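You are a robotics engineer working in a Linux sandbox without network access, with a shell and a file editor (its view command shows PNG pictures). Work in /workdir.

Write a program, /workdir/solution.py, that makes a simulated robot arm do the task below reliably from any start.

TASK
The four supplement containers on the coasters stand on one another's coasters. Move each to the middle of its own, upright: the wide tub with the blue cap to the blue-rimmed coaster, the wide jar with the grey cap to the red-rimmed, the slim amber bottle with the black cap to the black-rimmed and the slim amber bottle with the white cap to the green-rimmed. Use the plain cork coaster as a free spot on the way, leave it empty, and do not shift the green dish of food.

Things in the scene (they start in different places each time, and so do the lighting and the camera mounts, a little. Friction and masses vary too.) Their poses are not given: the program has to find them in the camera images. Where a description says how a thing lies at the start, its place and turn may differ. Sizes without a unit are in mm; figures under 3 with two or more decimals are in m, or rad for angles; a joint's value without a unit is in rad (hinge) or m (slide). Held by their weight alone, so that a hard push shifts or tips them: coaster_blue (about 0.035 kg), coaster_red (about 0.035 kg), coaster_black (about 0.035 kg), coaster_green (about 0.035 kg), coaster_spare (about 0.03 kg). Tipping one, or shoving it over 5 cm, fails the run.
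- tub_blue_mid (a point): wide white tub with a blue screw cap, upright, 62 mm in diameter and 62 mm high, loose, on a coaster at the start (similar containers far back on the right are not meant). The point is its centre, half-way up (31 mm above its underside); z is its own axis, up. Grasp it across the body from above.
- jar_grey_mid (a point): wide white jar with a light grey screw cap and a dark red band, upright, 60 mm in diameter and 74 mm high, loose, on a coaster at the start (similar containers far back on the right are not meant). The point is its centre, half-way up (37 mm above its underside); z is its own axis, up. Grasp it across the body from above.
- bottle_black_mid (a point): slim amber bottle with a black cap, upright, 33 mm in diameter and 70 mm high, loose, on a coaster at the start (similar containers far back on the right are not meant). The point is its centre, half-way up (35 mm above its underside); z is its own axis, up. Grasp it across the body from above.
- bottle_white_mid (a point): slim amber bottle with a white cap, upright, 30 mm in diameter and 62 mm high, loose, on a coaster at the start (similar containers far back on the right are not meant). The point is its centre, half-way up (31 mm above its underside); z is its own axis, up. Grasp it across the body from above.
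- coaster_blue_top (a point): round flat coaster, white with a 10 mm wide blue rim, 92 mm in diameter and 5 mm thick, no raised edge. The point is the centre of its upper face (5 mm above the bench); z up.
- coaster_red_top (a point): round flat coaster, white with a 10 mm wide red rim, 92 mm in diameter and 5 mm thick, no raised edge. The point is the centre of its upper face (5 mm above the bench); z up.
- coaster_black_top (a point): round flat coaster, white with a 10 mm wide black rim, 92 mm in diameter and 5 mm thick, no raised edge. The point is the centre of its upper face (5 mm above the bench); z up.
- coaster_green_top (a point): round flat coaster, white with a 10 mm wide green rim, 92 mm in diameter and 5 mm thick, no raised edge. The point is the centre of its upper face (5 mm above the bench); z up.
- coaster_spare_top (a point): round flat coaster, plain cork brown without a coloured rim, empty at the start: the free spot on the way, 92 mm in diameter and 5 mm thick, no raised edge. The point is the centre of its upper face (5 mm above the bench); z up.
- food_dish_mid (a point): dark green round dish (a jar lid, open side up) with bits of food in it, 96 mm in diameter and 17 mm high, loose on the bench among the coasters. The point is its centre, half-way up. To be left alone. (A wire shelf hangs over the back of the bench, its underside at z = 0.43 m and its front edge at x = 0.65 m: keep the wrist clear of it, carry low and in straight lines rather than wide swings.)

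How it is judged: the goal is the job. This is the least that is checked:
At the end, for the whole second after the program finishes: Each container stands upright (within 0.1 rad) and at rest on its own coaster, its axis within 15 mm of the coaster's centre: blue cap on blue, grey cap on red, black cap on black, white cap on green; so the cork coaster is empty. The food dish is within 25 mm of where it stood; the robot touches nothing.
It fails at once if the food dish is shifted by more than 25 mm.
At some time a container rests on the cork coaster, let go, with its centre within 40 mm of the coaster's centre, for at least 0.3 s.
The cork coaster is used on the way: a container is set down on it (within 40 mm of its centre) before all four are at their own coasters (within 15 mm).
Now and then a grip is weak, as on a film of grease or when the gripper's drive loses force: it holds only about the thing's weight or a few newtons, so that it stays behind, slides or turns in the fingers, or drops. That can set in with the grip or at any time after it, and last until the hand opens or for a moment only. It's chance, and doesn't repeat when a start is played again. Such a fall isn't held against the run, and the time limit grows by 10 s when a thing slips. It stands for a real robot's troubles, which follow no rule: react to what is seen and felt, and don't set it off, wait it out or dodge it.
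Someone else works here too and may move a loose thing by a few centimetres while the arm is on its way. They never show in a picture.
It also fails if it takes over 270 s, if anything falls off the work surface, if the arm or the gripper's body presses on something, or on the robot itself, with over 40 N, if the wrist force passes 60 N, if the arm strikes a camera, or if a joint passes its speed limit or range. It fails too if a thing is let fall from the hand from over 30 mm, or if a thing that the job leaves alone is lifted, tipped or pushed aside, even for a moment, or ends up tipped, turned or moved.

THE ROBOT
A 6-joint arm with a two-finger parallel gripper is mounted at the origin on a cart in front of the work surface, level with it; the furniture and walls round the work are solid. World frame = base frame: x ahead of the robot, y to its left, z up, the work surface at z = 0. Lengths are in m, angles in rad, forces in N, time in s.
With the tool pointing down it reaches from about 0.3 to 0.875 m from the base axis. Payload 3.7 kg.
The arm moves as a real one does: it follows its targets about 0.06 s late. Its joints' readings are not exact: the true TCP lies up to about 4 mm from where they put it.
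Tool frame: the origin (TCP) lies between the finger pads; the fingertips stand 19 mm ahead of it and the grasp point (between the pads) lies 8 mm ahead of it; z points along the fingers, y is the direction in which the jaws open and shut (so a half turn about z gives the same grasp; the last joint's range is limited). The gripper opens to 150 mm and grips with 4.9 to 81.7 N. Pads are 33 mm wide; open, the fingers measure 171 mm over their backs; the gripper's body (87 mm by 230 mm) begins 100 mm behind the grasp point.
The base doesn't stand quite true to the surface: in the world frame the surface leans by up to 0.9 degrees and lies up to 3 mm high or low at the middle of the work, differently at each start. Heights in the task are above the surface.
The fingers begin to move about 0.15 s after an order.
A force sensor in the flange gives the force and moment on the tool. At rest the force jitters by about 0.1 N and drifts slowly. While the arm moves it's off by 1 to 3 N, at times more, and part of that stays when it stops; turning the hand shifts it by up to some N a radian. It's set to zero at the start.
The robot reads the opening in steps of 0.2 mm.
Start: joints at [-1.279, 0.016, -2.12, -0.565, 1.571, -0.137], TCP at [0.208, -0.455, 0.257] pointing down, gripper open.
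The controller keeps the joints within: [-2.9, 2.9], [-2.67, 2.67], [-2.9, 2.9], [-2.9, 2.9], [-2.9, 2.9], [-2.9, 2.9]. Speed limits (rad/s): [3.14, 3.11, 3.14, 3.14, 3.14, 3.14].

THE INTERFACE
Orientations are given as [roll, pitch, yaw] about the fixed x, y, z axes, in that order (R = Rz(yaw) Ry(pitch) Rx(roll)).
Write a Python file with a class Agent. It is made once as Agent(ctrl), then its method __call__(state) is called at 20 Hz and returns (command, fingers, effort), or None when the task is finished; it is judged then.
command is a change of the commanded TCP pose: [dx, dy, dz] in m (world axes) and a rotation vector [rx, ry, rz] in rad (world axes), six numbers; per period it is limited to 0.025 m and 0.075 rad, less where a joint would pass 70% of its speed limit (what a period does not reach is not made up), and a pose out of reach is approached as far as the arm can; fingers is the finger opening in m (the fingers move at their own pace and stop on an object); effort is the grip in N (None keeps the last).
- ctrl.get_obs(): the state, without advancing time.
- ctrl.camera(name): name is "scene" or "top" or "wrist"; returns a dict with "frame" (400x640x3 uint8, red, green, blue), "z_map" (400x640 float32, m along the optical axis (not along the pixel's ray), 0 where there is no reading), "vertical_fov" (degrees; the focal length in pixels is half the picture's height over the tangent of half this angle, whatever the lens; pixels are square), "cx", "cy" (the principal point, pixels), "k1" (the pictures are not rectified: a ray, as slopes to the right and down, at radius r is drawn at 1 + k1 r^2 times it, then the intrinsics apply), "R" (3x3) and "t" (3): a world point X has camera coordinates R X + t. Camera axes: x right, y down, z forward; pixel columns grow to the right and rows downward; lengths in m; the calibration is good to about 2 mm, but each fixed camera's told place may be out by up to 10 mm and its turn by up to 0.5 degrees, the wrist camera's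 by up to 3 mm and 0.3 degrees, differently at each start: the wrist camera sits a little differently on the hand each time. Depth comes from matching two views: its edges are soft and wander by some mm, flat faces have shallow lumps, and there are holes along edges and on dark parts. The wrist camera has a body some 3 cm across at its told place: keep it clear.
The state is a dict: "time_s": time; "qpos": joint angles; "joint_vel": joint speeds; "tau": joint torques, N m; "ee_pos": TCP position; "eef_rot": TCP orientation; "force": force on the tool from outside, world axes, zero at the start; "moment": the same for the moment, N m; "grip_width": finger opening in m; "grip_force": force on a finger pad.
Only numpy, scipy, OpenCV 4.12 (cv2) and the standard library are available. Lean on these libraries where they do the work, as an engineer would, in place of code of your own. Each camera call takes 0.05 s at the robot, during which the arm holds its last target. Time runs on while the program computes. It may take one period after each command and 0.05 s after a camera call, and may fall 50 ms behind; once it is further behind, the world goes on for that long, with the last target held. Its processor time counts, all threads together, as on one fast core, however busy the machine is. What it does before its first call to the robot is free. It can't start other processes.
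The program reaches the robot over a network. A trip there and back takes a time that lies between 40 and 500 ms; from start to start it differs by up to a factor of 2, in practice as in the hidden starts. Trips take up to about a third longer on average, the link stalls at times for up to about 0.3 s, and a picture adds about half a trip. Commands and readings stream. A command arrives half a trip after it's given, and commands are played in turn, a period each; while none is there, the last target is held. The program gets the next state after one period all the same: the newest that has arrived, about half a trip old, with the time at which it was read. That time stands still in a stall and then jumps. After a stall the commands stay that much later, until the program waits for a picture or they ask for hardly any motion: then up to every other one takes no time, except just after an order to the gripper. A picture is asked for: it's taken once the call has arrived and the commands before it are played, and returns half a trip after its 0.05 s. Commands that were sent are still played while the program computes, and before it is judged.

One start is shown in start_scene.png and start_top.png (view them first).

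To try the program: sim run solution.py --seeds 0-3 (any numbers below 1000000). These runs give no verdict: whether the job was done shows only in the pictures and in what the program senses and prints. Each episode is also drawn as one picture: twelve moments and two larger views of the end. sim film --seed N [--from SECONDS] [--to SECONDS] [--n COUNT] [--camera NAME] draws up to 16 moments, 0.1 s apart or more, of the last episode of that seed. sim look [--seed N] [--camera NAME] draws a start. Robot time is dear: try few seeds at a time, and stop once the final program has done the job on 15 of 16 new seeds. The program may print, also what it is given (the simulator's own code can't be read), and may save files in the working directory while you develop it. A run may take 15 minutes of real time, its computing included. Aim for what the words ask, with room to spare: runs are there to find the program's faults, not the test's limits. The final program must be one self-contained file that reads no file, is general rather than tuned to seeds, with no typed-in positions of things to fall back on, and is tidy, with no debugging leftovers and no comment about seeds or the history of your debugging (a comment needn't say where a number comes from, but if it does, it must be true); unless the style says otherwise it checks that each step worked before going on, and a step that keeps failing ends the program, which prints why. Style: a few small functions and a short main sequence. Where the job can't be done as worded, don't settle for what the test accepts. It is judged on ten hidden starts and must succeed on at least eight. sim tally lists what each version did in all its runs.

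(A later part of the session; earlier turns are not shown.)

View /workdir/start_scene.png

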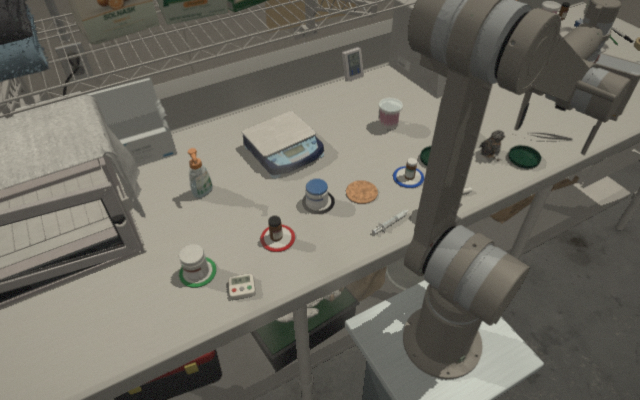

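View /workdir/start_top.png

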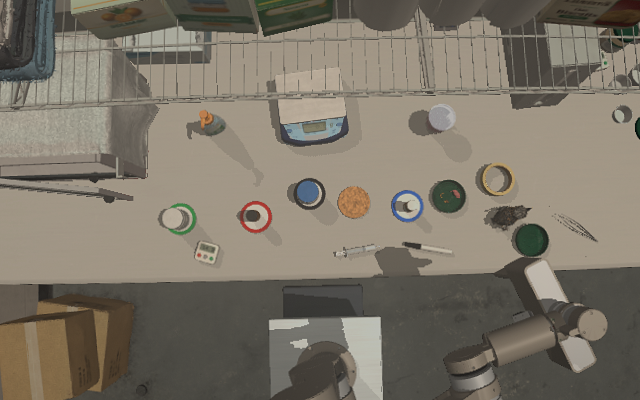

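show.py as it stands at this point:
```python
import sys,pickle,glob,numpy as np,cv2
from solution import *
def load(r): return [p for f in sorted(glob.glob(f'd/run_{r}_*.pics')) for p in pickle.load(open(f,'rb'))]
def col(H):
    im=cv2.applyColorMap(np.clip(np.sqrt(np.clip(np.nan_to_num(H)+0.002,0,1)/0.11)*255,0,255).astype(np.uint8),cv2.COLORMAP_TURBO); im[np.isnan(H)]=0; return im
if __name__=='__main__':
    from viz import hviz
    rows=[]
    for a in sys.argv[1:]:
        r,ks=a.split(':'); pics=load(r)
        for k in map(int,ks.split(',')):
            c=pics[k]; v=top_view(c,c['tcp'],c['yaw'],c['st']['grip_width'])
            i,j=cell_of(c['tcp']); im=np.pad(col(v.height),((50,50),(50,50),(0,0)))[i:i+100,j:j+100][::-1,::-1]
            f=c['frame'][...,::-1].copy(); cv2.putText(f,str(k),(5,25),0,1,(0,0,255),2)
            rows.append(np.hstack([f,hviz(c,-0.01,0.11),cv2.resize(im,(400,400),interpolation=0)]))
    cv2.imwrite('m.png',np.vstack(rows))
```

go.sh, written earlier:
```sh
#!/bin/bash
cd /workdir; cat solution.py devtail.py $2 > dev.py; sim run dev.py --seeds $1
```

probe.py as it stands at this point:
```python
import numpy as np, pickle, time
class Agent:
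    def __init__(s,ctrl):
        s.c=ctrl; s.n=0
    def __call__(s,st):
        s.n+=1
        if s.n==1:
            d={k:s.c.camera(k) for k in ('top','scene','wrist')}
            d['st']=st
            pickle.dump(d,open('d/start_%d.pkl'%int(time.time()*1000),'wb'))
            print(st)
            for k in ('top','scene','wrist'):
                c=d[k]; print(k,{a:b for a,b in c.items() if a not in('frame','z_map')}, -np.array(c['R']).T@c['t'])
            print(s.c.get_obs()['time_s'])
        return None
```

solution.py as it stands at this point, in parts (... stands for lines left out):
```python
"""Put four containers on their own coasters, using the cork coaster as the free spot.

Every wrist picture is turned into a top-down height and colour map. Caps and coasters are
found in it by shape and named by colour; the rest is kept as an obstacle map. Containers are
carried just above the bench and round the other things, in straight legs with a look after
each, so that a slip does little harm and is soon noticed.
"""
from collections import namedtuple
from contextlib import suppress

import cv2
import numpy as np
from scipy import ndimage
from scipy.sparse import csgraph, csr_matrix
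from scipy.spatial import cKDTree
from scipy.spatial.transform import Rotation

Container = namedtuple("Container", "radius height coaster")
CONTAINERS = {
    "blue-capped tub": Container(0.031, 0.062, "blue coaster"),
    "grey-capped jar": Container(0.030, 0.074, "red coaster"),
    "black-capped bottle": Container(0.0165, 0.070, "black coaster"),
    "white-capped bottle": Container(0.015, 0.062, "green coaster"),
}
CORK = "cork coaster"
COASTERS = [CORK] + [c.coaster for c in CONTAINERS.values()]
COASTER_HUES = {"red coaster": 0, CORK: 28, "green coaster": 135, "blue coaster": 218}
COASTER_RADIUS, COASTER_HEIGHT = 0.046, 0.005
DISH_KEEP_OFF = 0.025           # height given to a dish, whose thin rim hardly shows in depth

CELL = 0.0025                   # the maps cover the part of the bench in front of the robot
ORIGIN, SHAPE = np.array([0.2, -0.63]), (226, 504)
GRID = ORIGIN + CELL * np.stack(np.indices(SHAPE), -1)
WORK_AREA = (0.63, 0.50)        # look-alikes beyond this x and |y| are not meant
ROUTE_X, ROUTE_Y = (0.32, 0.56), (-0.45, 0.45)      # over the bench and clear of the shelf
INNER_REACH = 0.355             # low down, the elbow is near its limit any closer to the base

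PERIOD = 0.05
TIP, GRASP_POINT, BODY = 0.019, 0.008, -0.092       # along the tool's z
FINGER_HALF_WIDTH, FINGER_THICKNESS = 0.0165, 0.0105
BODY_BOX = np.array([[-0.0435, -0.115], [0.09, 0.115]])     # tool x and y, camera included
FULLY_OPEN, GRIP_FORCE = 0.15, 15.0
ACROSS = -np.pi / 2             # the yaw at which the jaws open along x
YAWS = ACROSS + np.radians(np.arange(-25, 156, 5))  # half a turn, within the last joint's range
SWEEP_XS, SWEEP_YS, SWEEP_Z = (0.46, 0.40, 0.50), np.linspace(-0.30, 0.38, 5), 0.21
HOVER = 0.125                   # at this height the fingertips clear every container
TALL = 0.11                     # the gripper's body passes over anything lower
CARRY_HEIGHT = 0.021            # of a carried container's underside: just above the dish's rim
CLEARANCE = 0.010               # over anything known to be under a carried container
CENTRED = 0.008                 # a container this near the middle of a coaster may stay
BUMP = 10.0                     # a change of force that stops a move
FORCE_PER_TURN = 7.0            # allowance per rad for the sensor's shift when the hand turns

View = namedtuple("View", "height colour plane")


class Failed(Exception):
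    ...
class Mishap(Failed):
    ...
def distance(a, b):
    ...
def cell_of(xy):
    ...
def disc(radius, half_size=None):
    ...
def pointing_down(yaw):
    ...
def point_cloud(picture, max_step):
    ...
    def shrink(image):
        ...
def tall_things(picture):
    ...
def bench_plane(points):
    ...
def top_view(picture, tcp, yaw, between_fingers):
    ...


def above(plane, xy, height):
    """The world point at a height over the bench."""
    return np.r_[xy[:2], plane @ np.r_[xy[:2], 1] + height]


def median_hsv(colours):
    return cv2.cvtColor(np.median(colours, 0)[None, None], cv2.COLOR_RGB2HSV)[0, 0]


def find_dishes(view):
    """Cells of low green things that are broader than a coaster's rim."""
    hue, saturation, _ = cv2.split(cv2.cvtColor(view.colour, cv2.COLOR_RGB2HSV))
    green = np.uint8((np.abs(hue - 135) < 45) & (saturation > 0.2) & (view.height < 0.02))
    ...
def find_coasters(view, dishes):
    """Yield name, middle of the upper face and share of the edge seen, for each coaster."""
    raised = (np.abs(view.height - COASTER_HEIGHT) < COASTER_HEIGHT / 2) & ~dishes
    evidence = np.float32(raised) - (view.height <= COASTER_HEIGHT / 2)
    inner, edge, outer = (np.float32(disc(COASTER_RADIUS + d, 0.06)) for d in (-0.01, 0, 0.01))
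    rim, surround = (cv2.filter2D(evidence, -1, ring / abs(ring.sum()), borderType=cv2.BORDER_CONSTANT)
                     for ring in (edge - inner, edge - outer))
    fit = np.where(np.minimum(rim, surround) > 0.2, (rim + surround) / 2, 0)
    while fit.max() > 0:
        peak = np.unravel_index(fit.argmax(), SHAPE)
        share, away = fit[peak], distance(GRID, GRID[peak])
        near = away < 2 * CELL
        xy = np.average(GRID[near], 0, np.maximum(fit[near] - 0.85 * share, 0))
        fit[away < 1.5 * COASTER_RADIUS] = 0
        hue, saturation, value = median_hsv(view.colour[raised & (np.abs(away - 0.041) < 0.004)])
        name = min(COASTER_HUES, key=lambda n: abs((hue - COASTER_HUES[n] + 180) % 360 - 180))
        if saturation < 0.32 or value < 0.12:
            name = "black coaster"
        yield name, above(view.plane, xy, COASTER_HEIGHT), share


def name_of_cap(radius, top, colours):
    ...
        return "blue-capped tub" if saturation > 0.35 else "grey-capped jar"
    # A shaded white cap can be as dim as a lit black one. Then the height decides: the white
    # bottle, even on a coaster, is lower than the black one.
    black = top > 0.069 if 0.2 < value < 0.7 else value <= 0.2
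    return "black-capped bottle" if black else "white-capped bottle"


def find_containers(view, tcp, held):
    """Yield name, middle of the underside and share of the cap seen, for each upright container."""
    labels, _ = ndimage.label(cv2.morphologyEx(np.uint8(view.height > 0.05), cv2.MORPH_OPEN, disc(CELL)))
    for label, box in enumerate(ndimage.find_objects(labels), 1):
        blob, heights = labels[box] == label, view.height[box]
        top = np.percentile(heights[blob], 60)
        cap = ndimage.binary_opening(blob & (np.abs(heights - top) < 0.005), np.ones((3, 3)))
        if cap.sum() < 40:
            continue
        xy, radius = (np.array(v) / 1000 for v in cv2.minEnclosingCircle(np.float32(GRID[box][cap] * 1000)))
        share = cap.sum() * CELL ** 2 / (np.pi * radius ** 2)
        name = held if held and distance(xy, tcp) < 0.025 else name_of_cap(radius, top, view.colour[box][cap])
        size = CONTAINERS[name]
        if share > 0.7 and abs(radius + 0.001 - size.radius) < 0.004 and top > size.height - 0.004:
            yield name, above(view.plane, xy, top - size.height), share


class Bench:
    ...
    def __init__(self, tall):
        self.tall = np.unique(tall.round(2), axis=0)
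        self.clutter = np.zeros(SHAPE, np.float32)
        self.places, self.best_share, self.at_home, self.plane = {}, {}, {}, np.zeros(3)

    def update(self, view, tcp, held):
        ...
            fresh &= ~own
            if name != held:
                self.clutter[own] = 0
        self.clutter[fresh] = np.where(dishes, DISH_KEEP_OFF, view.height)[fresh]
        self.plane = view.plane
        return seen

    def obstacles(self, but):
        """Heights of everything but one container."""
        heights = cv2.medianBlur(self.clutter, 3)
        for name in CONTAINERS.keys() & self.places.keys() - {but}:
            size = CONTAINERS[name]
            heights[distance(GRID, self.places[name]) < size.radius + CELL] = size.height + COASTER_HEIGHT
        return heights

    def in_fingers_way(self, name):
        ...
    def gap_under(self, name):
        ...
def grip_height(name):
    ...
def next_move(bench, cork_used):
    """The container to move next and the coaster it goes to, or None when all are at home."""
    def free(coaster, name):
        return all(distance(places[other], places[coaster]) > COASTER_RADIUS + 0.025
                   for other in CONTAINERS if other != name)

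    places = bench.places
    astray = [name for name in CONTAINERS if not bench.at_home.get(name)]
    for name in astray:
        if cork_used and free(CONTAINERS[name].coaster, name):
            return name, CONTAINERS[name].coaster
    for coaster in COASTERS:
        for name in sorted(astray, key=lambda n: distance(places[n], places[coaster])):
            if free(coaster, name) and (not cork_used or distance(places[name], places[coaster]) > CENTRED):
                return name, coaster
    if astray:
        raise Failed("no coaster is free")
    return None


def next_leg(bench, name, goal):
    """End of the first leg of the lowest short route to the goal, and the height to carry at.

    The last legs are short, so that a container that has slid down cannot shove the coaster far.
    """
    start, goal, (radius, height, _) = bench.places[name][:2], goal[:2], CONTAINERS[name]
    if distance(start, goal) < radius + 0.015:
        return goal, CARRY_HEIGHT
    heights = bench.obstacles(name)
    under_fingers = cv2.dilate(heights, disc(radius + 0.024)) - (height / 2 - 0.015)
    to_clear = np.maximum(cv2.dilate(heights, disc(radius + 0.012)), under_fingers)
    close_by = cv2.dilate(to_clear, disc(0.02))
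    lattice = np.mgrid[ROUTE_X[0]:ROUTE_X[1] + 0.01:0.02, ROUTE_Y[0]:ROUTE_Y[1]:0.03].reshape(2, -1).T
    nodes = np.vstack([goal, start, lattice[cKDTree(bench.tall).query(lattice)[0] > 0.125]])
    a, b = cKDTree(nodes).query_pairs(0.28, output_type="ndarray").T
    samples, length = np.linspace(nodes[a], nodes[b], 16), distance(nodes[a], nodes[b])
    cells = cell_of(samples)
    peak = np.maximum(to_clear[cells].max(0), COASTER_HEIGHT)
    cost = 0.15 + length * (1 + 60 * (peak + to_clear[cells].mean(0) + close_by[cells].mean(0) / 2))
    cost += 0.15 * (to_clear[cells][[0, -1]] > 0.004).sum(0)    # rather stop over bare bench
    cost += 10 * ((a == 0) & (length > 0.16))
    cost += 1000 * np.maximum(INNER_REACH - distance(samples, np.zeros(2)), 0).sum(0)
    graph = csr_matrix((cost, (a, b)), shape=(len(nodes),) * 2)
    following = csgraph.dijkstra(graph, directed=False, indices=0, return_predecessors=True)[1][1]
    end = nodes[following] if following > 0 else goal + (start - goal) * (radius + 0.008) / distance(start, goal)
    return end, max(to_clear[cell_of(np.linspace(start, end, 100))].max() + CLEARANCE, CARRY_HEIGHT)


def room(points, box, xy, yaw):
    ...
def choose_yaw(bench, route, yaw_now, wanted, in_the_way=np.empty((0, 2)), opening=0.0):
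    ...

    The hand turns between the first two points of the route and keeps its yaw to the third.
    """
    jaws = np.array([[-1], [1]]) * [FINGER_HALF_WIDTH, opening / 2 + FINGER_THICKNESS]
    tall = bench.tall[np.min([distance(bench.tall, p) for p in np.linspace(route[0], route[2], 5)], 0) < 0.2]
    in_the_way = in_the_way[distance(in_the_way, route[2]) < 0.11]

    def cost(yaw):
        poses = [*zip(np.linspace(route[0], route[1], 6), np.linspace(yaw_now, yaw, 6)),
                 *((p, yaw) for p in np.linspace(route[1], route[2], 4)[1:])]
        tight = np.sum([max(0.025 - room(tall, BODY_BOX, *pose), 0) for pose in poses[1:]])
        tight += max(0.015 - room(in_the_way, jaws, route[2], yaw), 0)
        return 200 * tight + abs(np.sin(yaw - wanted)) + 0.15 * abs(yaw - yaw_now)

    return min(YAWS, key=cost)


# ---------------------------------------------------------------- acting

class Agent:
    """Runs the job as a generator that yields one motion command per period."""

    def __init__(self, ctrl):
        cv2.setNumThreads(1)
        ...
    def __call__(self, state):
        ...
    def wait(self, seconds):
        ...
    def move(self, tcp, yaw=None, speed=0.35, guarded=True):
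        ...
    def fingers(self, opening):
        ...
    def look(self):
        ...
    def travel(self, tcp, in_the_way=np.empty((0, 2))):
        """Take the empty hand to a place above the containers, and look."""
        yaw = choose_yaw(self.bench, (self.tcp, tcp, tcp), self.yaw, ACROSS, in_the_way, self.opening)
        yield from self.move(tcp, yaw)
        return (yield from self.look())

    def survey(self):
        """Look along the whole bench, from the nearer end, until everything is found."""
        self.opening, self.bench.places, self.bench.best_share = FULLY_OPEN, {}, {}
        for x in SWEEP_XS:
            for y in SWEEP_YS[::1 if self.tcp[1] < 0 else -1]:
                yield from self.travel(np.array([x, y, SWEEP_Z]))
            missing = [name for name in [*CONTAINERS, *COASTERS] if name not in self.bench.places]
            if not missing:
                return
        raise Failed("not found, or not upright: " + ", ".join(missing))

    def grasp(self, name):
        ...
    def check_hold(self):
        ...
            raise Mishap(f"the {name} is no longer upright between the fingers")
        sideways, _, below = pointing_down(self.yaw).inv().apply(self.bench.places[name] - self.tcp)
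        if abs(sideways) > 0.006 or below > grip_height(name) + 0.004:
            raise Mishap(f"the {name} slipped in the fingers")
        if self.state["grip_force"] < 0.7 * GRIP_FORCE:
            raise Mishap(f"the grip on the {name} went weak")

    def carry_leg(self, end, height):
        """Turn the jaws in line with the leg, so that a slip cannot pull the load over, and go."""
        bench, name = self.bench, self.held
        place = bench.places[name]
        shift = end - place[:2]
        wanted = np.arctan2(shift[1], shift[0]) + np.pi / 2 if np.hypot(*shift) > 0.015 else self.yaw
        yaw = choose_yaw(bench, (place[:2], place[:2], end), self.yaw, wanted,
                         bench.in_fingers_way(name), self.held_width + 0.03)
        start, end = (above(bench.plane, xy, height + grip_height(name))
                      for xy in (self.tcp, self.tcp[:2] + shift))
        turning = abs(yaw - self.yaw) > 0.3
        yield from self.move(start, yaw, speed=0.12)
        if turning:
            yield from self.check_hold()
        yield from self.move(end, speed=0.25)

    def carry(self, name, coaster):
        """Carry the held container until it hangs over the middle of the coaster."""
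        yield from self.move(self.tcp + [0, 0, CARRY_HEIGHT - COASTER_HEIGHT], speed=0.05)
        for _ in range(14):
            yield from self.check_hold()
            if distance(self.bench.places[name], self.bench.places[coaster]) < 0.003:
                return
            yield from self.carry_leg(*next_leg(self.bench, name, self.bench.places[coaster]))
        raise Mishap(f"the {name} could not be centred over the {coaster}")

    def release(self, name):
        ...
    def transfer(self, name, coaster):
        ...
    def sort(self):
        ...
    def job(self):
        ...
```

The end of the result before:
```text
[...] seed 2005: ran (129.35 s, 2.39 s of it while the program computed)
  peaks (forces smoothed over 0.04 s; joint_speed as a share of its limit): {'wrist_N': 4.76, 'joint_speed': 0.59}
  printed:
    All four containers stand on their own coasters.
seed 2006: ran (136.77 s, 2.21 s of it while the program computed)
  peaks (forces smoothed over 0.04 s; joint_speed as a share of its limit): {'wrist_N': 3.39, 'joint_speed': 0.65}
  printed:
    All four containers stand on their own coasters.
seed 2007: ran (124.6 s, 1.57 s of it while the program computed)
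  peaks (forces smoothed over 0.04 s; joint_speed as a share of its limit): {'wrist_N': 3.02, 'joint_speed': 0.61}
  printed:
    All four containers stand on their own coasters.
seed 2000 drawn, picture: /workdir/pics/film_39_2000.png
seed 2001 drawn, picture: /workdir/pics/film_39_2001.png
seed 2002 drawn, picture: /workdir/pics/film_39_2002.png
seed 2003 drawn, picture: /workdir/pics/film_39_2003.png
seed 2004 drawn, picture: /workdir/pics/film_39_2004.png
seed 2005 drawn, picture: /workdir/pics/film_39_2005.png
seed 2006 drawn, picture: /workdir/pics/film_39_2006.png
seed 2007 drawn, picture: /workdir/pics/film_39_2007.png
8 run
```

```bash
cd /workdir; sim film --seed 2002 --from 83 --to 88.6 --n 8 --camera top; sim film --seed 2002 --from 83 --to 88.6 --n 8 --camera scene; ./go.sh 2000; r=$(ls d/run_*.pkl | sed 's/.*run_//;s/.pkl//'); head -22 d/run_$r.txt; python3 show.py $r:5,6
```

View /workdir/pics/film_39_2002.png

View /workdir/m.png

```text
picture: /workdir/pics/part_1_2002.png
picture: /workdir/pics/part_2_2002.png
seed 2000: ran (69.93 s, 0.62 s of it while the program computed)
  peaks (forces smoothed over 0.04 s; joint_speed as a share of its limit): {'wrist_N': 3.35, 'joint_speed': 0.38}
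  printed:
    d/run_22858083
    Recovering: the blue-capped tub is not where it was
    11-26 blue-capped tub -> cork coaster: False, 146.8 mm, looks 5-11
    Recovering: the blue-capped tub is not where it was
    26-40 blue-capped tub -> cork coaster: False, 146.4 mm, looks 12-18
    Recovering: the blue-capped tub is not where it was
    40-54 blue-capped tub -> cork coaster: False, 147.0 mm, looks 19-25
    Recovering: the blue-capped tub is not where it was
    54-68 blue-capped tub -> cork coaster: False, 147.6 mm, looks 26-32
    Giving up: four tries in a row failed, the last to put the blue-capped tub on the cork coaster
    end {'blue-': 314.7, 'grey-': 248.3, 'black': 177.7, 'white': 199.0} looks 33
seed 2000 drawn, picture: /workdir/pics/film_40_2000.png
1 run
3.7 look 0 tcp [ 0.46 -0.3   0.21] err [-0.1 -0.3  0.4] yaw -1.57 w 0.1499 gf 0.0 F [ 0.2 -0.5  0.3] cpu 0.07  
         blue-capped tub[ 0.5062 -0.2439  0.0123] cork coaster[ 0.4934 -0.388   0.0139] green coaster[ 0.5081 -0.2423  0.0116]
5.6 look 1 tcp [ 0.46 -0.13  0.21] err [ 0.1 -0.5  0.9] yaw -1.57 w 0.1499 gf 0.0 F [ 1.  -0.4  0.2] cpu 0.09  
         blue coaster[0.4267 0.0639 0.0073] blue-capped tub[ 0.5047 -0.2399  0.0123] green coaster[ 0.5085 -0.2437  0.0117] red coaster[ 0.4891 -0.0444  0.0088] white-capped bottle[ 0.4923 -0.0488  0.0092]
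7.3 look 2 tcp [0.46 0.04 0.21] err [ 0.  -0.7  0.7] yaw -1.57 w 0.1499 gf 0.0 F [ 0.5 -0.3  0.2] cpu 0.11  
         black coaster[0.532  0.2012 0.0056] black-capped bottle[0.4244 0.0569 0.0082] blue coaster[0.4251 0.0647 0.0076] red coaster[ 0.4877 -0.0463  0.0089] white-capped bottle[ 0.4913 -0.0462  0.0094]
9.4 look 3 tcp [0.46 0.21 0.21] err [ 0.3 -0.4  0.7] yaw -1.57 w 0.1499 gf 0.0 F [ 0.2 -0.7  0.3] cpu 0.11  
         black coaster[0.532  0.2009 0.0058] black-capped bottle[0.4232 0.0616 0.0086] blue coaster[0.4242 0.0641 0.0077] grey-capped jar[0.5303 0.198  0.0066]
11.3 look 4 tcp [0.46 0.38 0.21] err [ 0.2 -0.5  0.5] yaw -1.57 w 0.1499 gf 0.0 F [ 0.5 -0.6  0.2] cpu 0.11  
         black coaster[0.5308 0.2016 0.0059]
11.3 TRANSFER blue-capped tub cork coaster
15.3 look 5 tcp [ 0.5047 -0.2399  0.1373] err [ 0.1 -0.4  0.7] yaw -1.57 w 0.1220 gf 0.0 F [ 0.2  0.  -0.1] cpu 0.10  
         cork coaster[ 0.493  -0.387   0.0144] green coaster[ 0.5075 -0.2422  0.0121]
16.4 look 6 tcp [ 0.5047 -0.2399  0.1321] err [-0.1 -0.3 -0. ] yaw -1.57 w 0.1220 gf 0.0 F [ 0.2 -0.8  0.1] cpu 0.10  
         cork coaster[ 0.4925 -0.3869  0.0144] green coaster[ 0.5075 -0.2424  0.0122]
18.2 look 7 tcp [ 0.46 -0.3   0.21] err [ 0.2 -0.6  0.8] yaw -1.57 w 0.1499 gf 0.0 F [ 0.5 -0.5  0.2] cpu 0.11  
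         blue-capped tub[ 0.5062 -0.2437  0.0123] cork coaster[ 0.4932 -0.3879  0.0139] green coaster[ 0.5087 -0.242   0.0116]
20.1 look 8 tcp [ 0.46 -0.13  0.21] err [-0.1 -0.6  0.8] yaw -1.57 w 0.1499 gf 0.0 F [-0.  -0.8  0.4] cpu 0.10  
         blue coaster[0.4259 0.065  0.0073] blue-capped tub[ 0.5052 -0.2416  0.0124] green coaster[ 0.5088 -0.2437  0.0117] red coaster[ 0.4885 -0.0447  0.0088] white-capped bottle[ 0.4905 -0.0498  0.0093]
22.1 look 9 tcp [0.46 0.04 0.21] err [ 0.1 -0.7  0.8] yaw -1.57 w 0.1499 gf 0.0 F [ 0.4 -1.   0.1] cpu 0.11  
         black coaster[0.5319 0.2011 0.0056] black-capped bottle[0.4246 0.0571 0.0084] blue coaster[0.4257 0.0642 0.0076] red coaster[ 0.4876 -0.0468  0.0089] white-capped bottle[ 0.4913 -0.0462  0.0095]
23.9 look 10 tcp [0.46 0.21 0.21] err [ 0.5 -0.6  0.6] yaw -1.57 w 0.1499 gf 0.0 F [ 0.4 -0.7 -0. ] cpu 0.09
```

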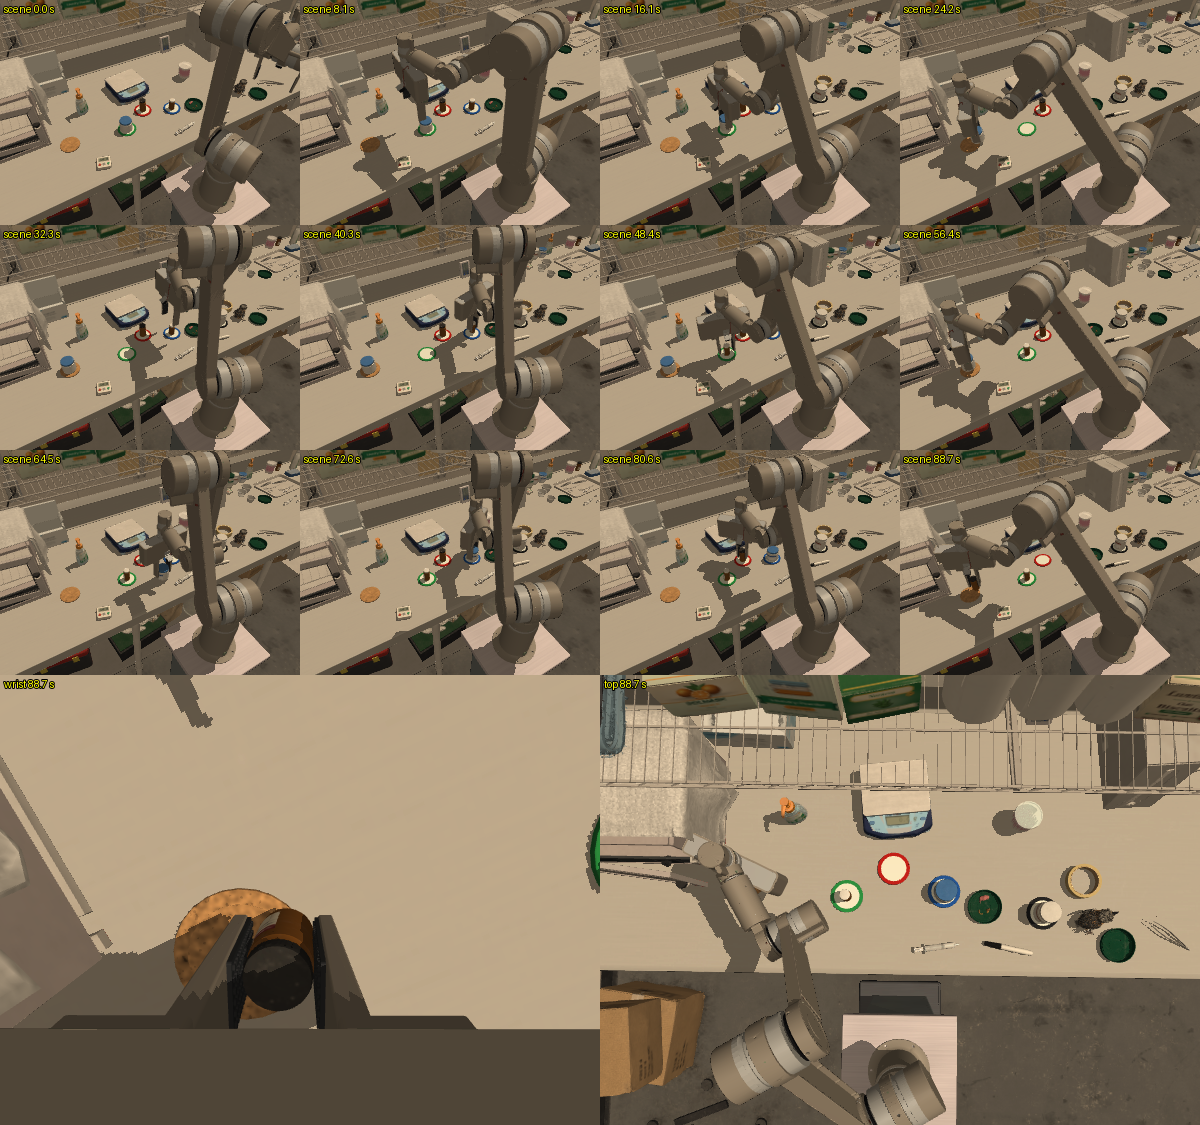

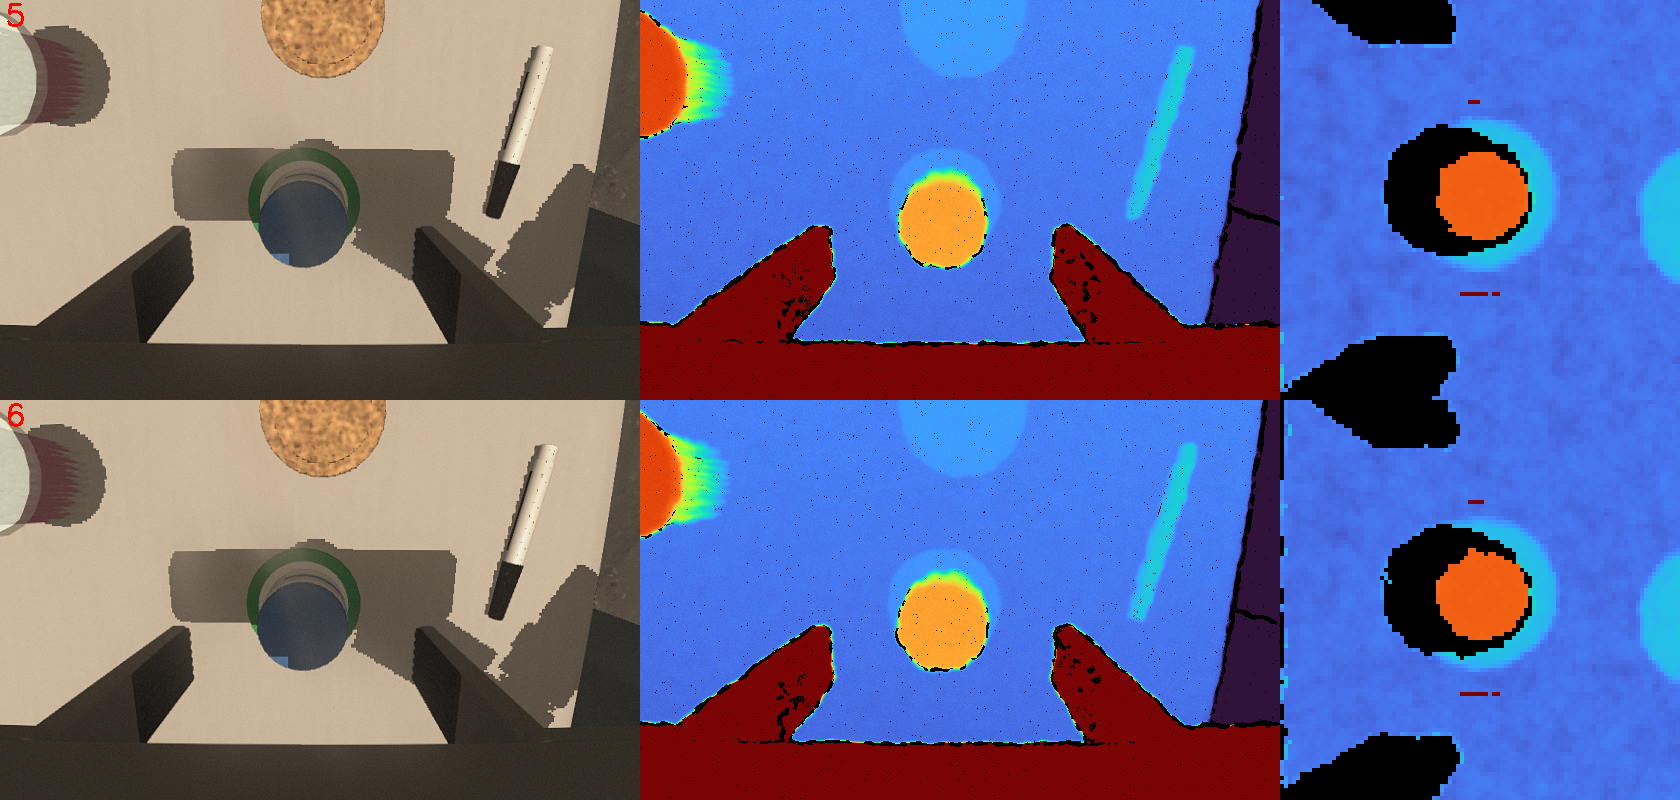

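```bash
cd /workdir; rm d/start*; sed -i 's/^            print.*//; s/^                c=d\[k\]; print.*/                pass/' probe.py; sed -i "s|pickle.dump(d,open('d/start_%d.pkl'%int(time.time()\*1000),'wb'))|fn='d/start_%d.pkl'%int(time.time()*1000); pickle.dump(d,open(fn,'wb')); print(fn)|" probe.py; sim run probe.py --seeds 2000-2005 | grep -E "seed.*ran|start" | tee starts.txt
cat > tall.py <<'E'
import solution as S, pickle, numpy as np, cv2
fs=[l.strip() for l in open('starts.txt') if 'start' in l]; ims=[]
for f in fs:
    d=pickle.load(open(f,'rb')); im=np.full((500,500,3),255,np.uint8)
    for v in np.arange(0.3,0.8,0.05):
        k=int((0.75-v)*1250); cv2.line(im,(0,k),(500,k),(200,200,200)); cv2.line(im,(k-100,0),(k-100,500),(200,200,200)); cv2.putText(im,'%.2f'%v,(460,k),0,0.45,(0,120,0));cv2.putText(im,'%.2f'%v,(k-100,490),0,0.45,(0,120,0))
    for cam,c in (('top',(255,0,0)),('scene',(0,0,255))):
        for p in S.tall_things(d[cam]): cv2.circle(im,(int((0.75-p[1])*1250)-100,int((0.75-p[0])*1250)),2,c,-1)
    ims.append(im)
cv2.imwrite('m.png',np.vstack([np.hstack(ims[:3]),np.hstack(ims[3:])]))
E
python3 tall.py
```

View /workdir/m.png

View /workdir/pics/part_1_2002.png

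```text
seed 2000: ran (3.68 s)
    d/start_1799223029478.pkl
seed 2001: ran (3.08 s)
    d/start_1799223028220.pkl
seed 2002: ran (3.14 s)
    d/start_1799223028232.pkl
seed 2003: ran (3.32 s)
    d/start_1799223028585.pkl
seed 2004: ran (3.61 s)
    d/start_1799223036186.pkl
seed 2005: ran (2.91 s)
    d/start_1799223035457.pkl
```

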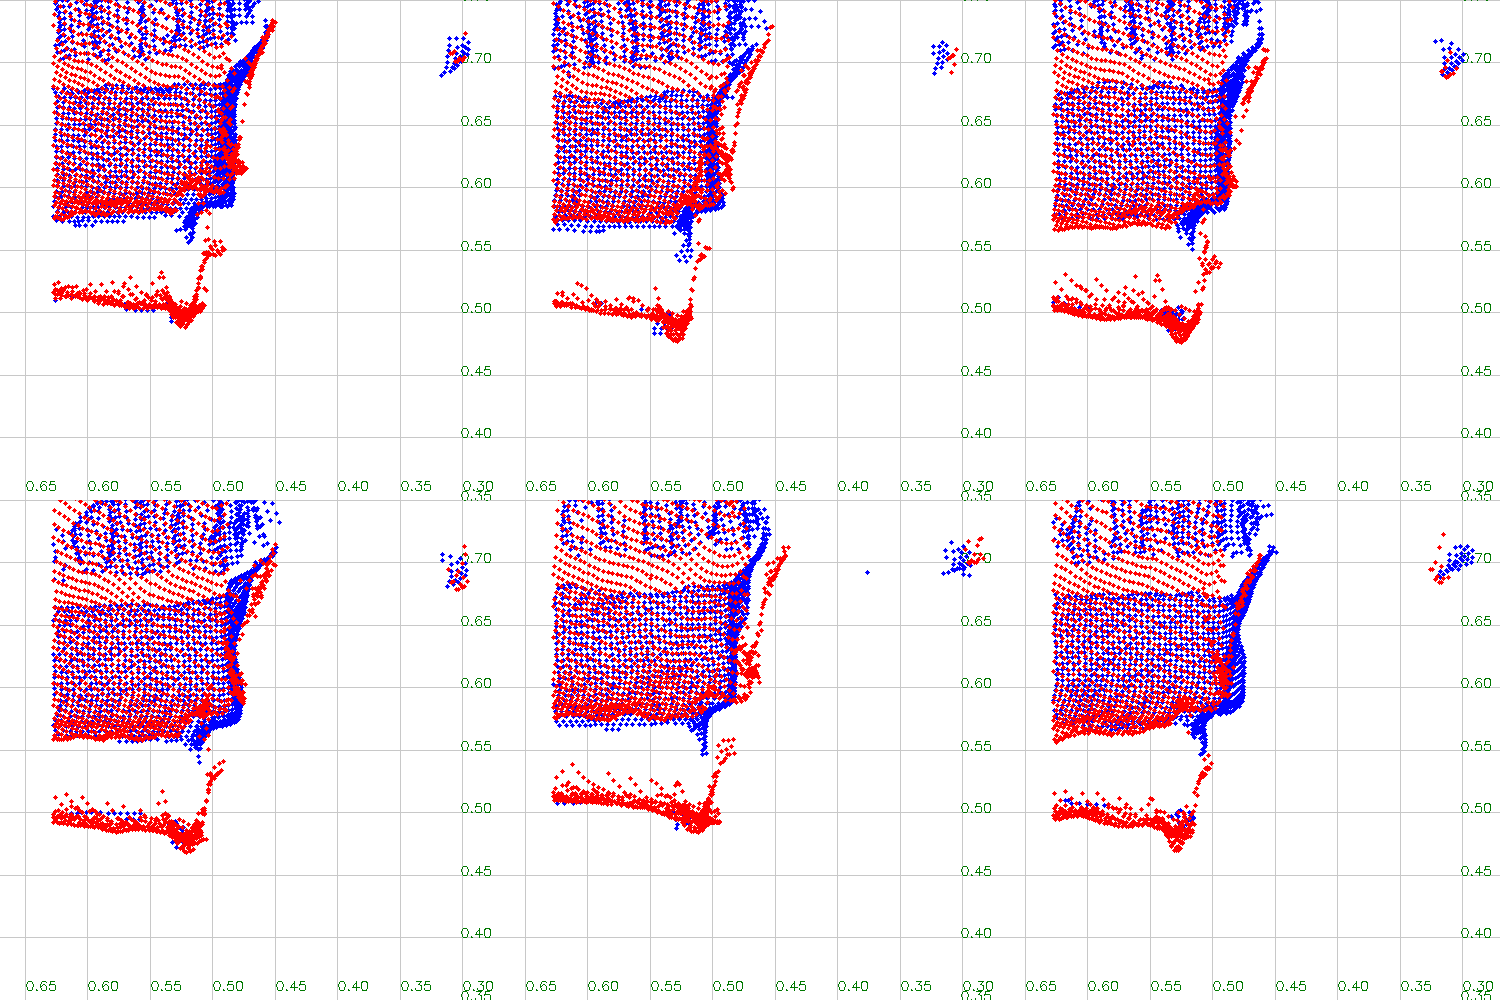

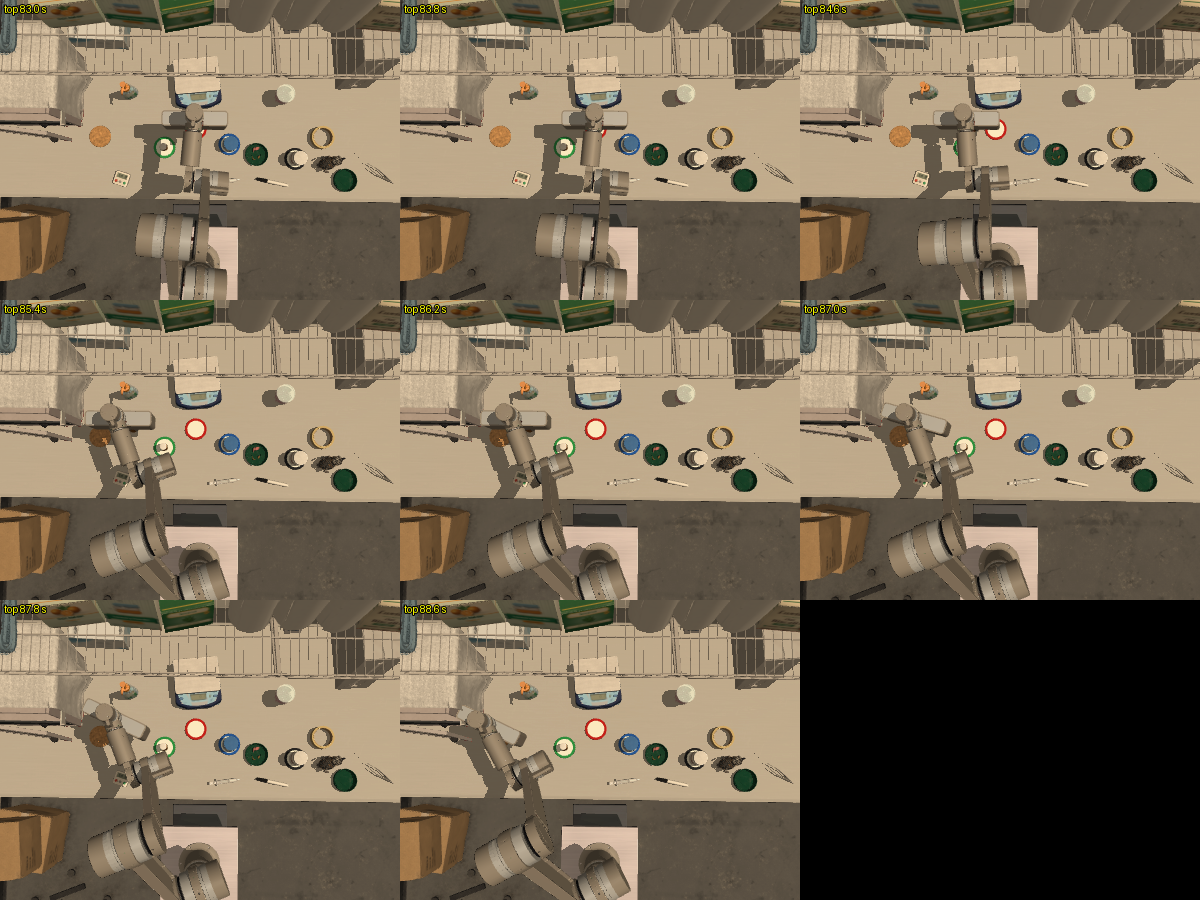

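```bash
cd /workdir; python3 - <<'E'
s=open('solution.py').read()
def rep(a,b):
    global s
    assert s.count(a)==1,a
    s=s.replace(a,b)
def between(a,b,new):
    global s
    i=s.index(a); j=s.index(b,i); s=s[:i]+new+s[j:]
rep("""Caps and coasters are
found in it by shape and named by colour; the rest is kept as an obstacle map. Containers are
carried just above the bench and round the other things, in straight legs with a look after
each, so that a slip does little harm and is soon noticed.""","""Caps and coasters are
found in it by shape; caps are named by size and coasters by colour. The rest is kept as an
obstacle map. Containers are carried just above the bench and round the other things, in
straight legs with a look after each, so that a slip does little harm and is soon noticed.""")
rep("from scipy.sparse import","from scipy.optimize import linear_sum_assignment\nfrom scipy.sparse import")
rep("""COASTER_HUES = {"red coaster": 0, CORK: 28, "green coaster": 135, "blue coaster": 218}
""","""RIM_HUES = {"red coaster": 0, CORK: 28, "green coaster": 135, "blue coaster": 218}     # degrees
""")
rep("""BODY_BOX = np.array([[-0.0435, -0.115], [0.09, 0.115]])     # tool x and y, camera included
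""","""BODY_BOX = np.array([[-0.0435, -0.115], [0.0435, 0.115]])   # corners in the tool's x and y
CAMERA_BOX = np.array([[0.0, -0.03], [0.095, 0.03]])
TURNING_ROOM = 0.155            # this far from tall things the hand may turn freely
""")
rep("""def median_hsv(colours):
    return cv2.cvtColor(np.median(colours, 0)[None, None], cv2.COLOR_RGB2HSV)[0, 0]
""","""def rim_likeness(colours):
    \"\"\"How much of each coaster's own hue there is in a rim's colours; black has none to match.\"\"\"
    hue, saturation, value = cv2.cvtColor(np.median(colours, 0)[None, None], cv2.COLOR_RGB2HSV)[0, 0]
    return np.array([saturation * value * np.cos(np.radians(hue - RIM_HUES[name])) if name in RIM_HUES else 0
                     for name in COASTERS])
""")
rep('"""Yield name, middle of the upper face and share of the edge seen, for each coaster."""','"""Yield middle of the upper face, share of the edge seen and rim likeness, for each coaster."""')
between("        hue, saturation, value = median_hsv(view.colour[raised","def find_containers",'''        if (np.abs(xy) < WORK_AREA).all():
            rim_colours = view.colour[raised & (np.abs(away - 0.041) < 0.004)]
            yield above(view.plane, xy, COASTER_HEIGHT), share, rim_likeness(rim_colours)


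def name_coasters(sightings):
    """Share out the five names among the coasters sighted, so that no single bad view misleads."""
    spots, scores = [], []
    for place, share, likeness in sorted(sightings, key=lambda sighting: -sighting[1]):
        same = [k for k, spot in enumerate(spots) if distance(spot, place) < NEARBY]
        if same:
            scores[same[0]] += share * (1 + likeness)
        elif share > 0.35:
            spots.append(place)
            scores.append(share * (1 + likeness))
    if len(spots) < len(COASTERS):
        return {}
    return {COASTERS[j]: spots[i] for i, j in zip(*linear_sum_assignment(scores, maximize=True))}


def name_of_cap(radius, top):
    """Which container stands this high: of either width, the low one stays lower even on a coaster."""
    if radius > 0.022:
        return "grey-capped jar" if top > 0.071 else "blue-capped tub"
    return "black-capped bottle" if top > 0.069 else "white-capped bottle"


''')
rep("name_of_cap(radius, top, view.colour[box][cap])","name_of_cap(radius, top)")
rep("""        if share > 0.7 and abs(radius + 0.001 - size.radius) < 0.004 and top > size.height - 0.004:
            yield""","""        fits = abs(radius + 0.001 - size.radius) < 0.004 and top > size.height - 0.004
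        if fits and share > 0.7 and (np.abs(xy) < WORK_AREA).all():
            yield""")
rep("""BUMP = 10.0 ""","""NEARBY = 0.06                   # a thing seen this near its last place is the same thing
BUMP = 10.0 """)
between("        self.places, self.best_share, self.at_home","    def obstacles",'''        self.plane = np.zeros(3)
        self.forget()

    def forget(self):
        self.places, self.best_share, self.off_centre, self.sightings = {}, {}, {}, []

    def knows(self, name, place):
        return name in self.places and distance(place, self.places[name]) < NEARBY

    def at_home(self, name):
        """Views disagree a little, so the centring is taken from one that showed both things."""
        return (distance(self.places[name], self.places[CONTAINERS[name].coaster]) < 2 * CENTRED
                and self.off_centre.get(name, np.inf) < CENTRED)

    def update(self, view, tcp, held):
        """Take in a view and return the names of the things found in it."""
        dishes = find_dishes(view)
        coasters = list(find_coasters(view, dishes))
        self.sightings += coasters
        found = {name: place for place, _, _ in coasters for name in COASTERS if self.knows(name, place)}
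        for name, place, share in find_containers(view, tcp, held):
            best = self.best_share.get(name, 0)
            if self.knows(name, place) or share > 0.95 * best:
                found[name], self.best_share[name] = place, max(share, best)
                self.off_centre.update({name: distance(place, middle) for middle, _, _ in coasters
                                        if distance(place, middle) < COASTER_RADIUS})
        self.places.update(found)
        self.plane = view.plane
        self.update_clutter(view, dishes, tcp, held)
        return set(found)

    def update_clutter(self, view, dishes, tcp, held):
        """Keep the heights of all that is neither the hand nor a container."""
        hand = (distance(GRID, tcp) < 0.13) & (view.height > tcp[2] - TIP - 0.015)
        fresh = np.isfinite(view.height) & ~hand | dishes
        for name in CONTAINERS.keys() & self.places.keys():
            own = distance(GRID, self.places[name]) < CONTAINERS[name].radius + 0.012
            fresh &= ~own
            if name != held:
                self.clutter[own] = 0
        self.clutter[fresh] = np.where(dishes, DISH_KEEP_OFF, view.height)[fresh]

''')
rep("if not bench.at_home.get(name)]","if not bench.at_home(name)]")
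rep('''    """End of the first leg of the lowest short route to the goal, and the height to carry at.

    The last legs are short, so that a container that has slid down cannot shove the coaster far.
    """
''','''    """End of the first leg of the lowest short route to the goal, and the height to carry at."""
''')
rep("query(lattice)[0] > 0.125]","query(lattice)[0] > TURNING_ROOM]")
rep("    cost += 10 * ((a == 0) & (length > 0.16))\n","    cost += 10 * ((a == 0) & (length > 0.16))                   # look again shortly before the goal\n")
between("    following = csgraph","    return end, max(","    end = nodes[csgraph.dijkstra(graph, directed=False, indices=0, return_predecessors=True)[1][1]]\n")
between("    def cost(yaw):","# ---------------------------------------------------------------- acting",'''    def body_room(yaw):
        poses = [*zip(np.linspace(route[0], route[1], 10), np.linspace(yaw_now, yaw, 10)),
                 *((p, yaw) for p in np.linspace(route[1], route[2], 6))]
        return np.array([min(room(tall, box, *pose) for box in (BODY_BOX, CAMERA_BOX)) for pose in poses])

    def cost(yaw):
        lack = np.maximum(0.035 - body_room(yaw), 0) if len(tall) else np.zeros(1)
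        tight = lack.max() + lack.mean() + max(0.015 - room(in_the_way, jaws, route[2], yaw), 0)
        return 200 * tight + abs(np.sin(yaw - wanted)) + 0.15 * abs(yaw - yaw_now)

    best = min(YAWS, key=cost)
    if body_room(best).min() < -0.005:
        raise Mishap("there is no room for the hand")
    return best


''')
between("        yaw = choose_yaw(self.bench, (self.tcp, tcp, tcp)","        return (yield from self.look())",'''        turned_by = tcp if distance(self.bench.tall, tcp).min(initial=1) > TURNING_ROOM else (self.tcp + tcp) / 2
        yaw = choose_yaw(self.bench, (self.tcp, turned_by, tcp), self.yaw, ACROSS, in_the_way, self.opening)
        if abs(yaw - self.yaw) > 0.1:
            yield from self.move(turned_by, yaw)
        yield from self.move(tcp, yaw)
''')
rep("""        self.opening, self.bench.places, self.bench.best_share = FULLY_OPEN, {}, {}
""","""        self.opening = FULLY_OPEN
        self.bench.forget()
""")
rep("""            missing = [name""","""            self.bench.places.update(name_coasters(self.bench.sightings))
            missing = [name""")
between("    def carry_leg(","        start, end = (above",'''    def carry_leg(self, coaster):
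        """Turn the jaws in line with the next leg, so that a slip cannot pull the load over, and go."""
        bench, name = self.bench, self.held
        place, goal = bench.places[name][:2], bench.places[coaster][:2]
        end, height = next_leg(bench, name, goal)
        shift, length = end - place, distance(end, place)
        wanted = np.arctan2(shift[1], shift[0]) + np.pi / 2 if length > 0.015 else self.yaw
        yaw = choose_yaw(bench, (place, place, end), self.yaw, wanted,
                         bench.in_fingers_way(name), self.held_width + 0.03)
        # Stop short of the goal first, so that a load that has slid down cannot shove the coaster far.
        short = CONTAINERS[name].radius + 0.008
        if distance(end, goal) == 0 and length > short + 0.007:
            shift *= 1 - short / length
''')
rep("self.carry_leg(*next_leg(self.bench, name, self.bench.places[coaster]))","self.carry_leg(coaster)")
open('solution.py','w').write(s)
E
cat > fake.py <<'E'
"""Offline planner test: ideal perception and motion, random layouts, real tall maps."""
import solution as S, numpy as np, pickle, sys, cv2, itertools, time
from multiprocessing import Pool
starts=[pickle.load(open(l.strip(),'rb')) for l in open('starts.txt') if 'start' in l]
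class Ctrl:
    def __init__(s,d): s.d=d
    def get_obs(s): return dict(s.d['st'])
    def camera(s,n): return s.d[n]
def box(H,x0,x1,y0,y1,h): H[(S.GRID[...,0]>x0)&(S.GRID[...,0]<x1)&(S.GRID[...,1]>y0)&(S.GRID[...,1]<y1)]=h
def run(seed):
    rng=np.random.default_rng(seed)
    while True:
        P=np.c_[rng.uniform(0.38,0.555,6),np.linspace(-0.37,0.385,6)+rng.uniform(-0.045,0.045,6)]
        if min(S.distance(a,b) for a,b in itertools.combinations(P,2))>0.115: break
    P=P[rng.permutation(6)]
    while True:
        perm=rng.permutation(4)
        if (perm!=np.arange(4)).all(): break
    T={n:np.r_[P[i],0.005] for i,n in enumerate(S.COASTERS)}
    for i,n in enumerate(S.CONTAINERS): T[n]=np.r_[P[1+perm[i]],0.005]
    H=np.zeros(S.SHAPE,np.float32)
    for i in range(5): H[S.distance(S.GRID,P[i])<0.046]=0.005
    H[S.distance(S.GRID,P[5])<0.053]=S.DISH_KEEP_OFF
    box(H,.3,.355,.29,.35,.018); box(H,.315,.34,-.15,-.03,.013); box(H,.315,.345,-.36,-.22,.013); box(H,.61,.76,-.07,.12,.05)
    H[S.distance(S.GRID,np.array([.52,-.51]))<0.047]=0.02; box(H,.39,.45,-.6,-.48,.06); H[S.distance(S.GRID,np.array([.68,-.34]))<0.04]=0.075
    class A(S.Agent):
        looks=0
        def look(s):
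            yield np.zeros(6)
            s.looks+=1; b=s.bench; b.clutter=H.copy()
            if s.held: T[s.held]=s.tcp-[0,0,S.grip_height(s.held)]
            b.places.update({n:p.copy() for n,p in T.items()})
            b.off_centre={n:min(S.distance(T[n],T[c]) for c in S.COASTERS) for n in S.CONTAINERS}
            return set(T)
        def fingers(s,o):
            s.opening=o
            for _ in range(22): yield np.zeros(6)
            if o==0:
                n=min(S.CONTAINERS,key=lambda n:S.distance(T[n],s.tcp)); o=2*S.CONTAINERS[n].radius
            s.w=o; st['grip_width']=o
            return o
    c=Ctrl(starts[seed%6]); a=A(c); st=c.get_obs(); st['grip_force']=15; n=0; rmin=1; fmin=1; hmax=0; rr=1; q6=0; where=None; high=0; heldn=0
    out=[]; S.print=out.append
    while a(st) is not None:
        n+=1
        if a.held: T[a.held]=a.tcp-[0,0,S.grip_height(a.held)]; hmax=max(hmax,T[a.held][2]); heldn+=1; high+=T[a.held][2]>0.031
        else:
            for k in S.CONTAINERS: T[k][2]=0.005
        tall=a.bench.tall if a.tcp[2]<0.1 else a.bench.tall[a.bench.tall[:,1]>0.43]
        r=min(S.room(tall,b,a.tcp,a.yaw) for b in (S.BODY_BOX,S.CAMERA_BOX))
        if r<rmin: rmin=r; where=(a.tcp.round(3),round(a.yaw,2),bool(a.held))
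        R=np.hypot(*a.tcp[:2]); rr=min(rr,R); q6=max(q6,abs(np.arctan2(a.tcp[1],a.tcp[0])-np.arcsin(.068/R)-a.yaw))
        w=a.opening or st['grip_width']; jaws=np.array([[-1],[1]])*[.0165,w/2+.0105]
        for k,z in S.CONTAINERS.items():
            if S.distance(T[k],a.tcp)>0.02 and a.tcp[2]-0.019<z.height+0.005: fmin=min(fmin,S.room(T[k][None,:2],jaws,a.tcp,a.yaw)-z.radius)
    return seed,n*.05+a.looks*.7,rmin,fmin,hmax,high/heldn,rr,q6,where,out
if __name__=='__main__':
    R=Pool(4).map(run,range(int(sys.argv[1])))
    M=np.array([r[1:8] for r in R]); np.set_printoptions(precision=3,suppress=True)
    print('time tallroom fingerroom hmax highshare r q6'); print(np.percentile(M,[0,5,50,95,100],axis=0))
    for r in R:
        if r[2]<0.02 or r[3]<0.008 or len(r[-1])>1 or 'All' not in r[-1][0]: print(r[0],np.array(r[1:8]),r[8],r[9])
E
time python3 fake.py 200
```

```text
time tallroom fingerroom hmax highshare r q6
[[105.95    0.003   0.003   0.021   0.      0.355   2.147]
 [109.895   0.019   0.01    0.021   0.      0.356   2.147]
 [124.375   0.035   0.027   0.021   0.      0.387   2.385]
 [154.903   0.046   0.045   0.057   0.094   0.423   2.684]
 [168.95    0.056   0.06    0.077   0.167   0.449   2.722]]
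10 [144.1     0.037   0.007   0.055   0.167   0.41    2.625] (array([0.46, 0.38, 0.21]), np.float64(-1.57), False) ['All four containers stand on their own coasters.']
12 [154.65    0.014   0.003   0.035   0.033   0.358   2.479] (array([0.552, 0.294, 0.066]), np.float64(-1.83), True) ['All four containers stand on their own coasters.']
19 [108.      0.037   0.007   0.021   0.      0.436   2.543] (array([0.52 , 0.307, 0.066]), np.float64(-2.01), True) ['All four containers stand on their own coasters.']
42 [149.75    0.011   0.022   0.035   0.102   0.39    2.477] (array([0.556, 0.296, 0.064]), np.float64(-1.83), True) ['All four containers stand on their own coasters.']
52 [150.45    0.018   0.024   0.035   0.061   0.38    2.322] (array([0.557, 0.234, 0.06 ]), np.float64(-1.57), True) ['All four containers stand on their own coasters.']
61 [125.9     0.018   0.036   0.021   0.      0.423   2.556] (array([0.544, 0.3  , 0.064]), np.float64(-1.92), True) ['All four containers stand on their own coasters.']
82 [125.85    0.028   0.003   0.035   0.056   0.449   2.147] (array([0.54, 0.24, 0.06]), np.float64(-0.81), True) ['All four containers stand on their own coasters.']
86 [161.8     0.035   0.005   0.035   0.024   0.358   2.568] (array([0.51 , 0.394, 0.13 ]), np.float64(-1.57), False) ['All four containers stand on their own coasters.']
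89 [149.95    0.01    0.033   0.035   0.098   0.382   2.49 ] (array([0.547, 0.321, 0.078]), np.float64(-1.92), True) ['All four containers stand on their own coasters.']
113 [117.45    0.003   0.043   0.035   0.05    0.388   2.545] (array([0.556, 0.334, 0.06 ]), np.float64(-2.01), True) ['All four containers stand on their own coasters.']
117 [112.45    0.02    0.019   0.055   0.066   0.388   2.511] (array([0.515, 0.428, 0.044]), np.float64(-1.92), False) ['All four containers stand on their own coasters.']
132 [136.15    0.033   0.007   0.028   0.      0.357   2.672] (array([0.416, 0.38 , 0.125]), np.float64(0.01), False) ['All four containers stand on their own coasters.']
135 [115.65    0.029   0.003   0.021   0.      0.422   2.147] (array([0.52, 0.33, 0.06]), np.float64(0.39), True) ['All four containers stand on their own coasters.']
139 [128.25    0.009   0.01    0.021   0.      0.419   2.481] (array([0.556, 0.306, 0.06 ]), np.float64(-1.92), True) ['All four containers stand on their own coasters.']
149 [116.8     0.013   0.045   0.038   0.085   0.449   2.519] (array([0.54 , 0.325, 0.06 ]), np.float64(-2.01), True) ['All four containers stand on their own coasters.']
153 [115.2     0.019   0.037   0.035   0.061   0.437   2.487] (array([0.546, 0.361, 0.064]), np.float64(-1.57), True) ['All four containers stand on their own coasters.']
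170 [139.95    0.018   0.024   0.021   0.      0.42    2.474] (array([0.55 , 0.42 , 0.048]), np.float64(-1.92), False) ['All four containers stand on their own coasters.']
183 [147.85    0.026   0.008   0.021   0.      0.404   2.608] (array([0.52 , 0.33 , 0.064]), np.float64(-0.01), True) ['All four containers stand on their own coasters.']
194 [122.25    0.015   0.028   0.035   0.098   0.361   2.382] (array([0.552, 0.296, 0.06 ]), np.float64(-1.83), True) ['All four containers stand on their own coasters.']

real	1m54.460s
user	6m52.763s
sys	0m21.745s
```

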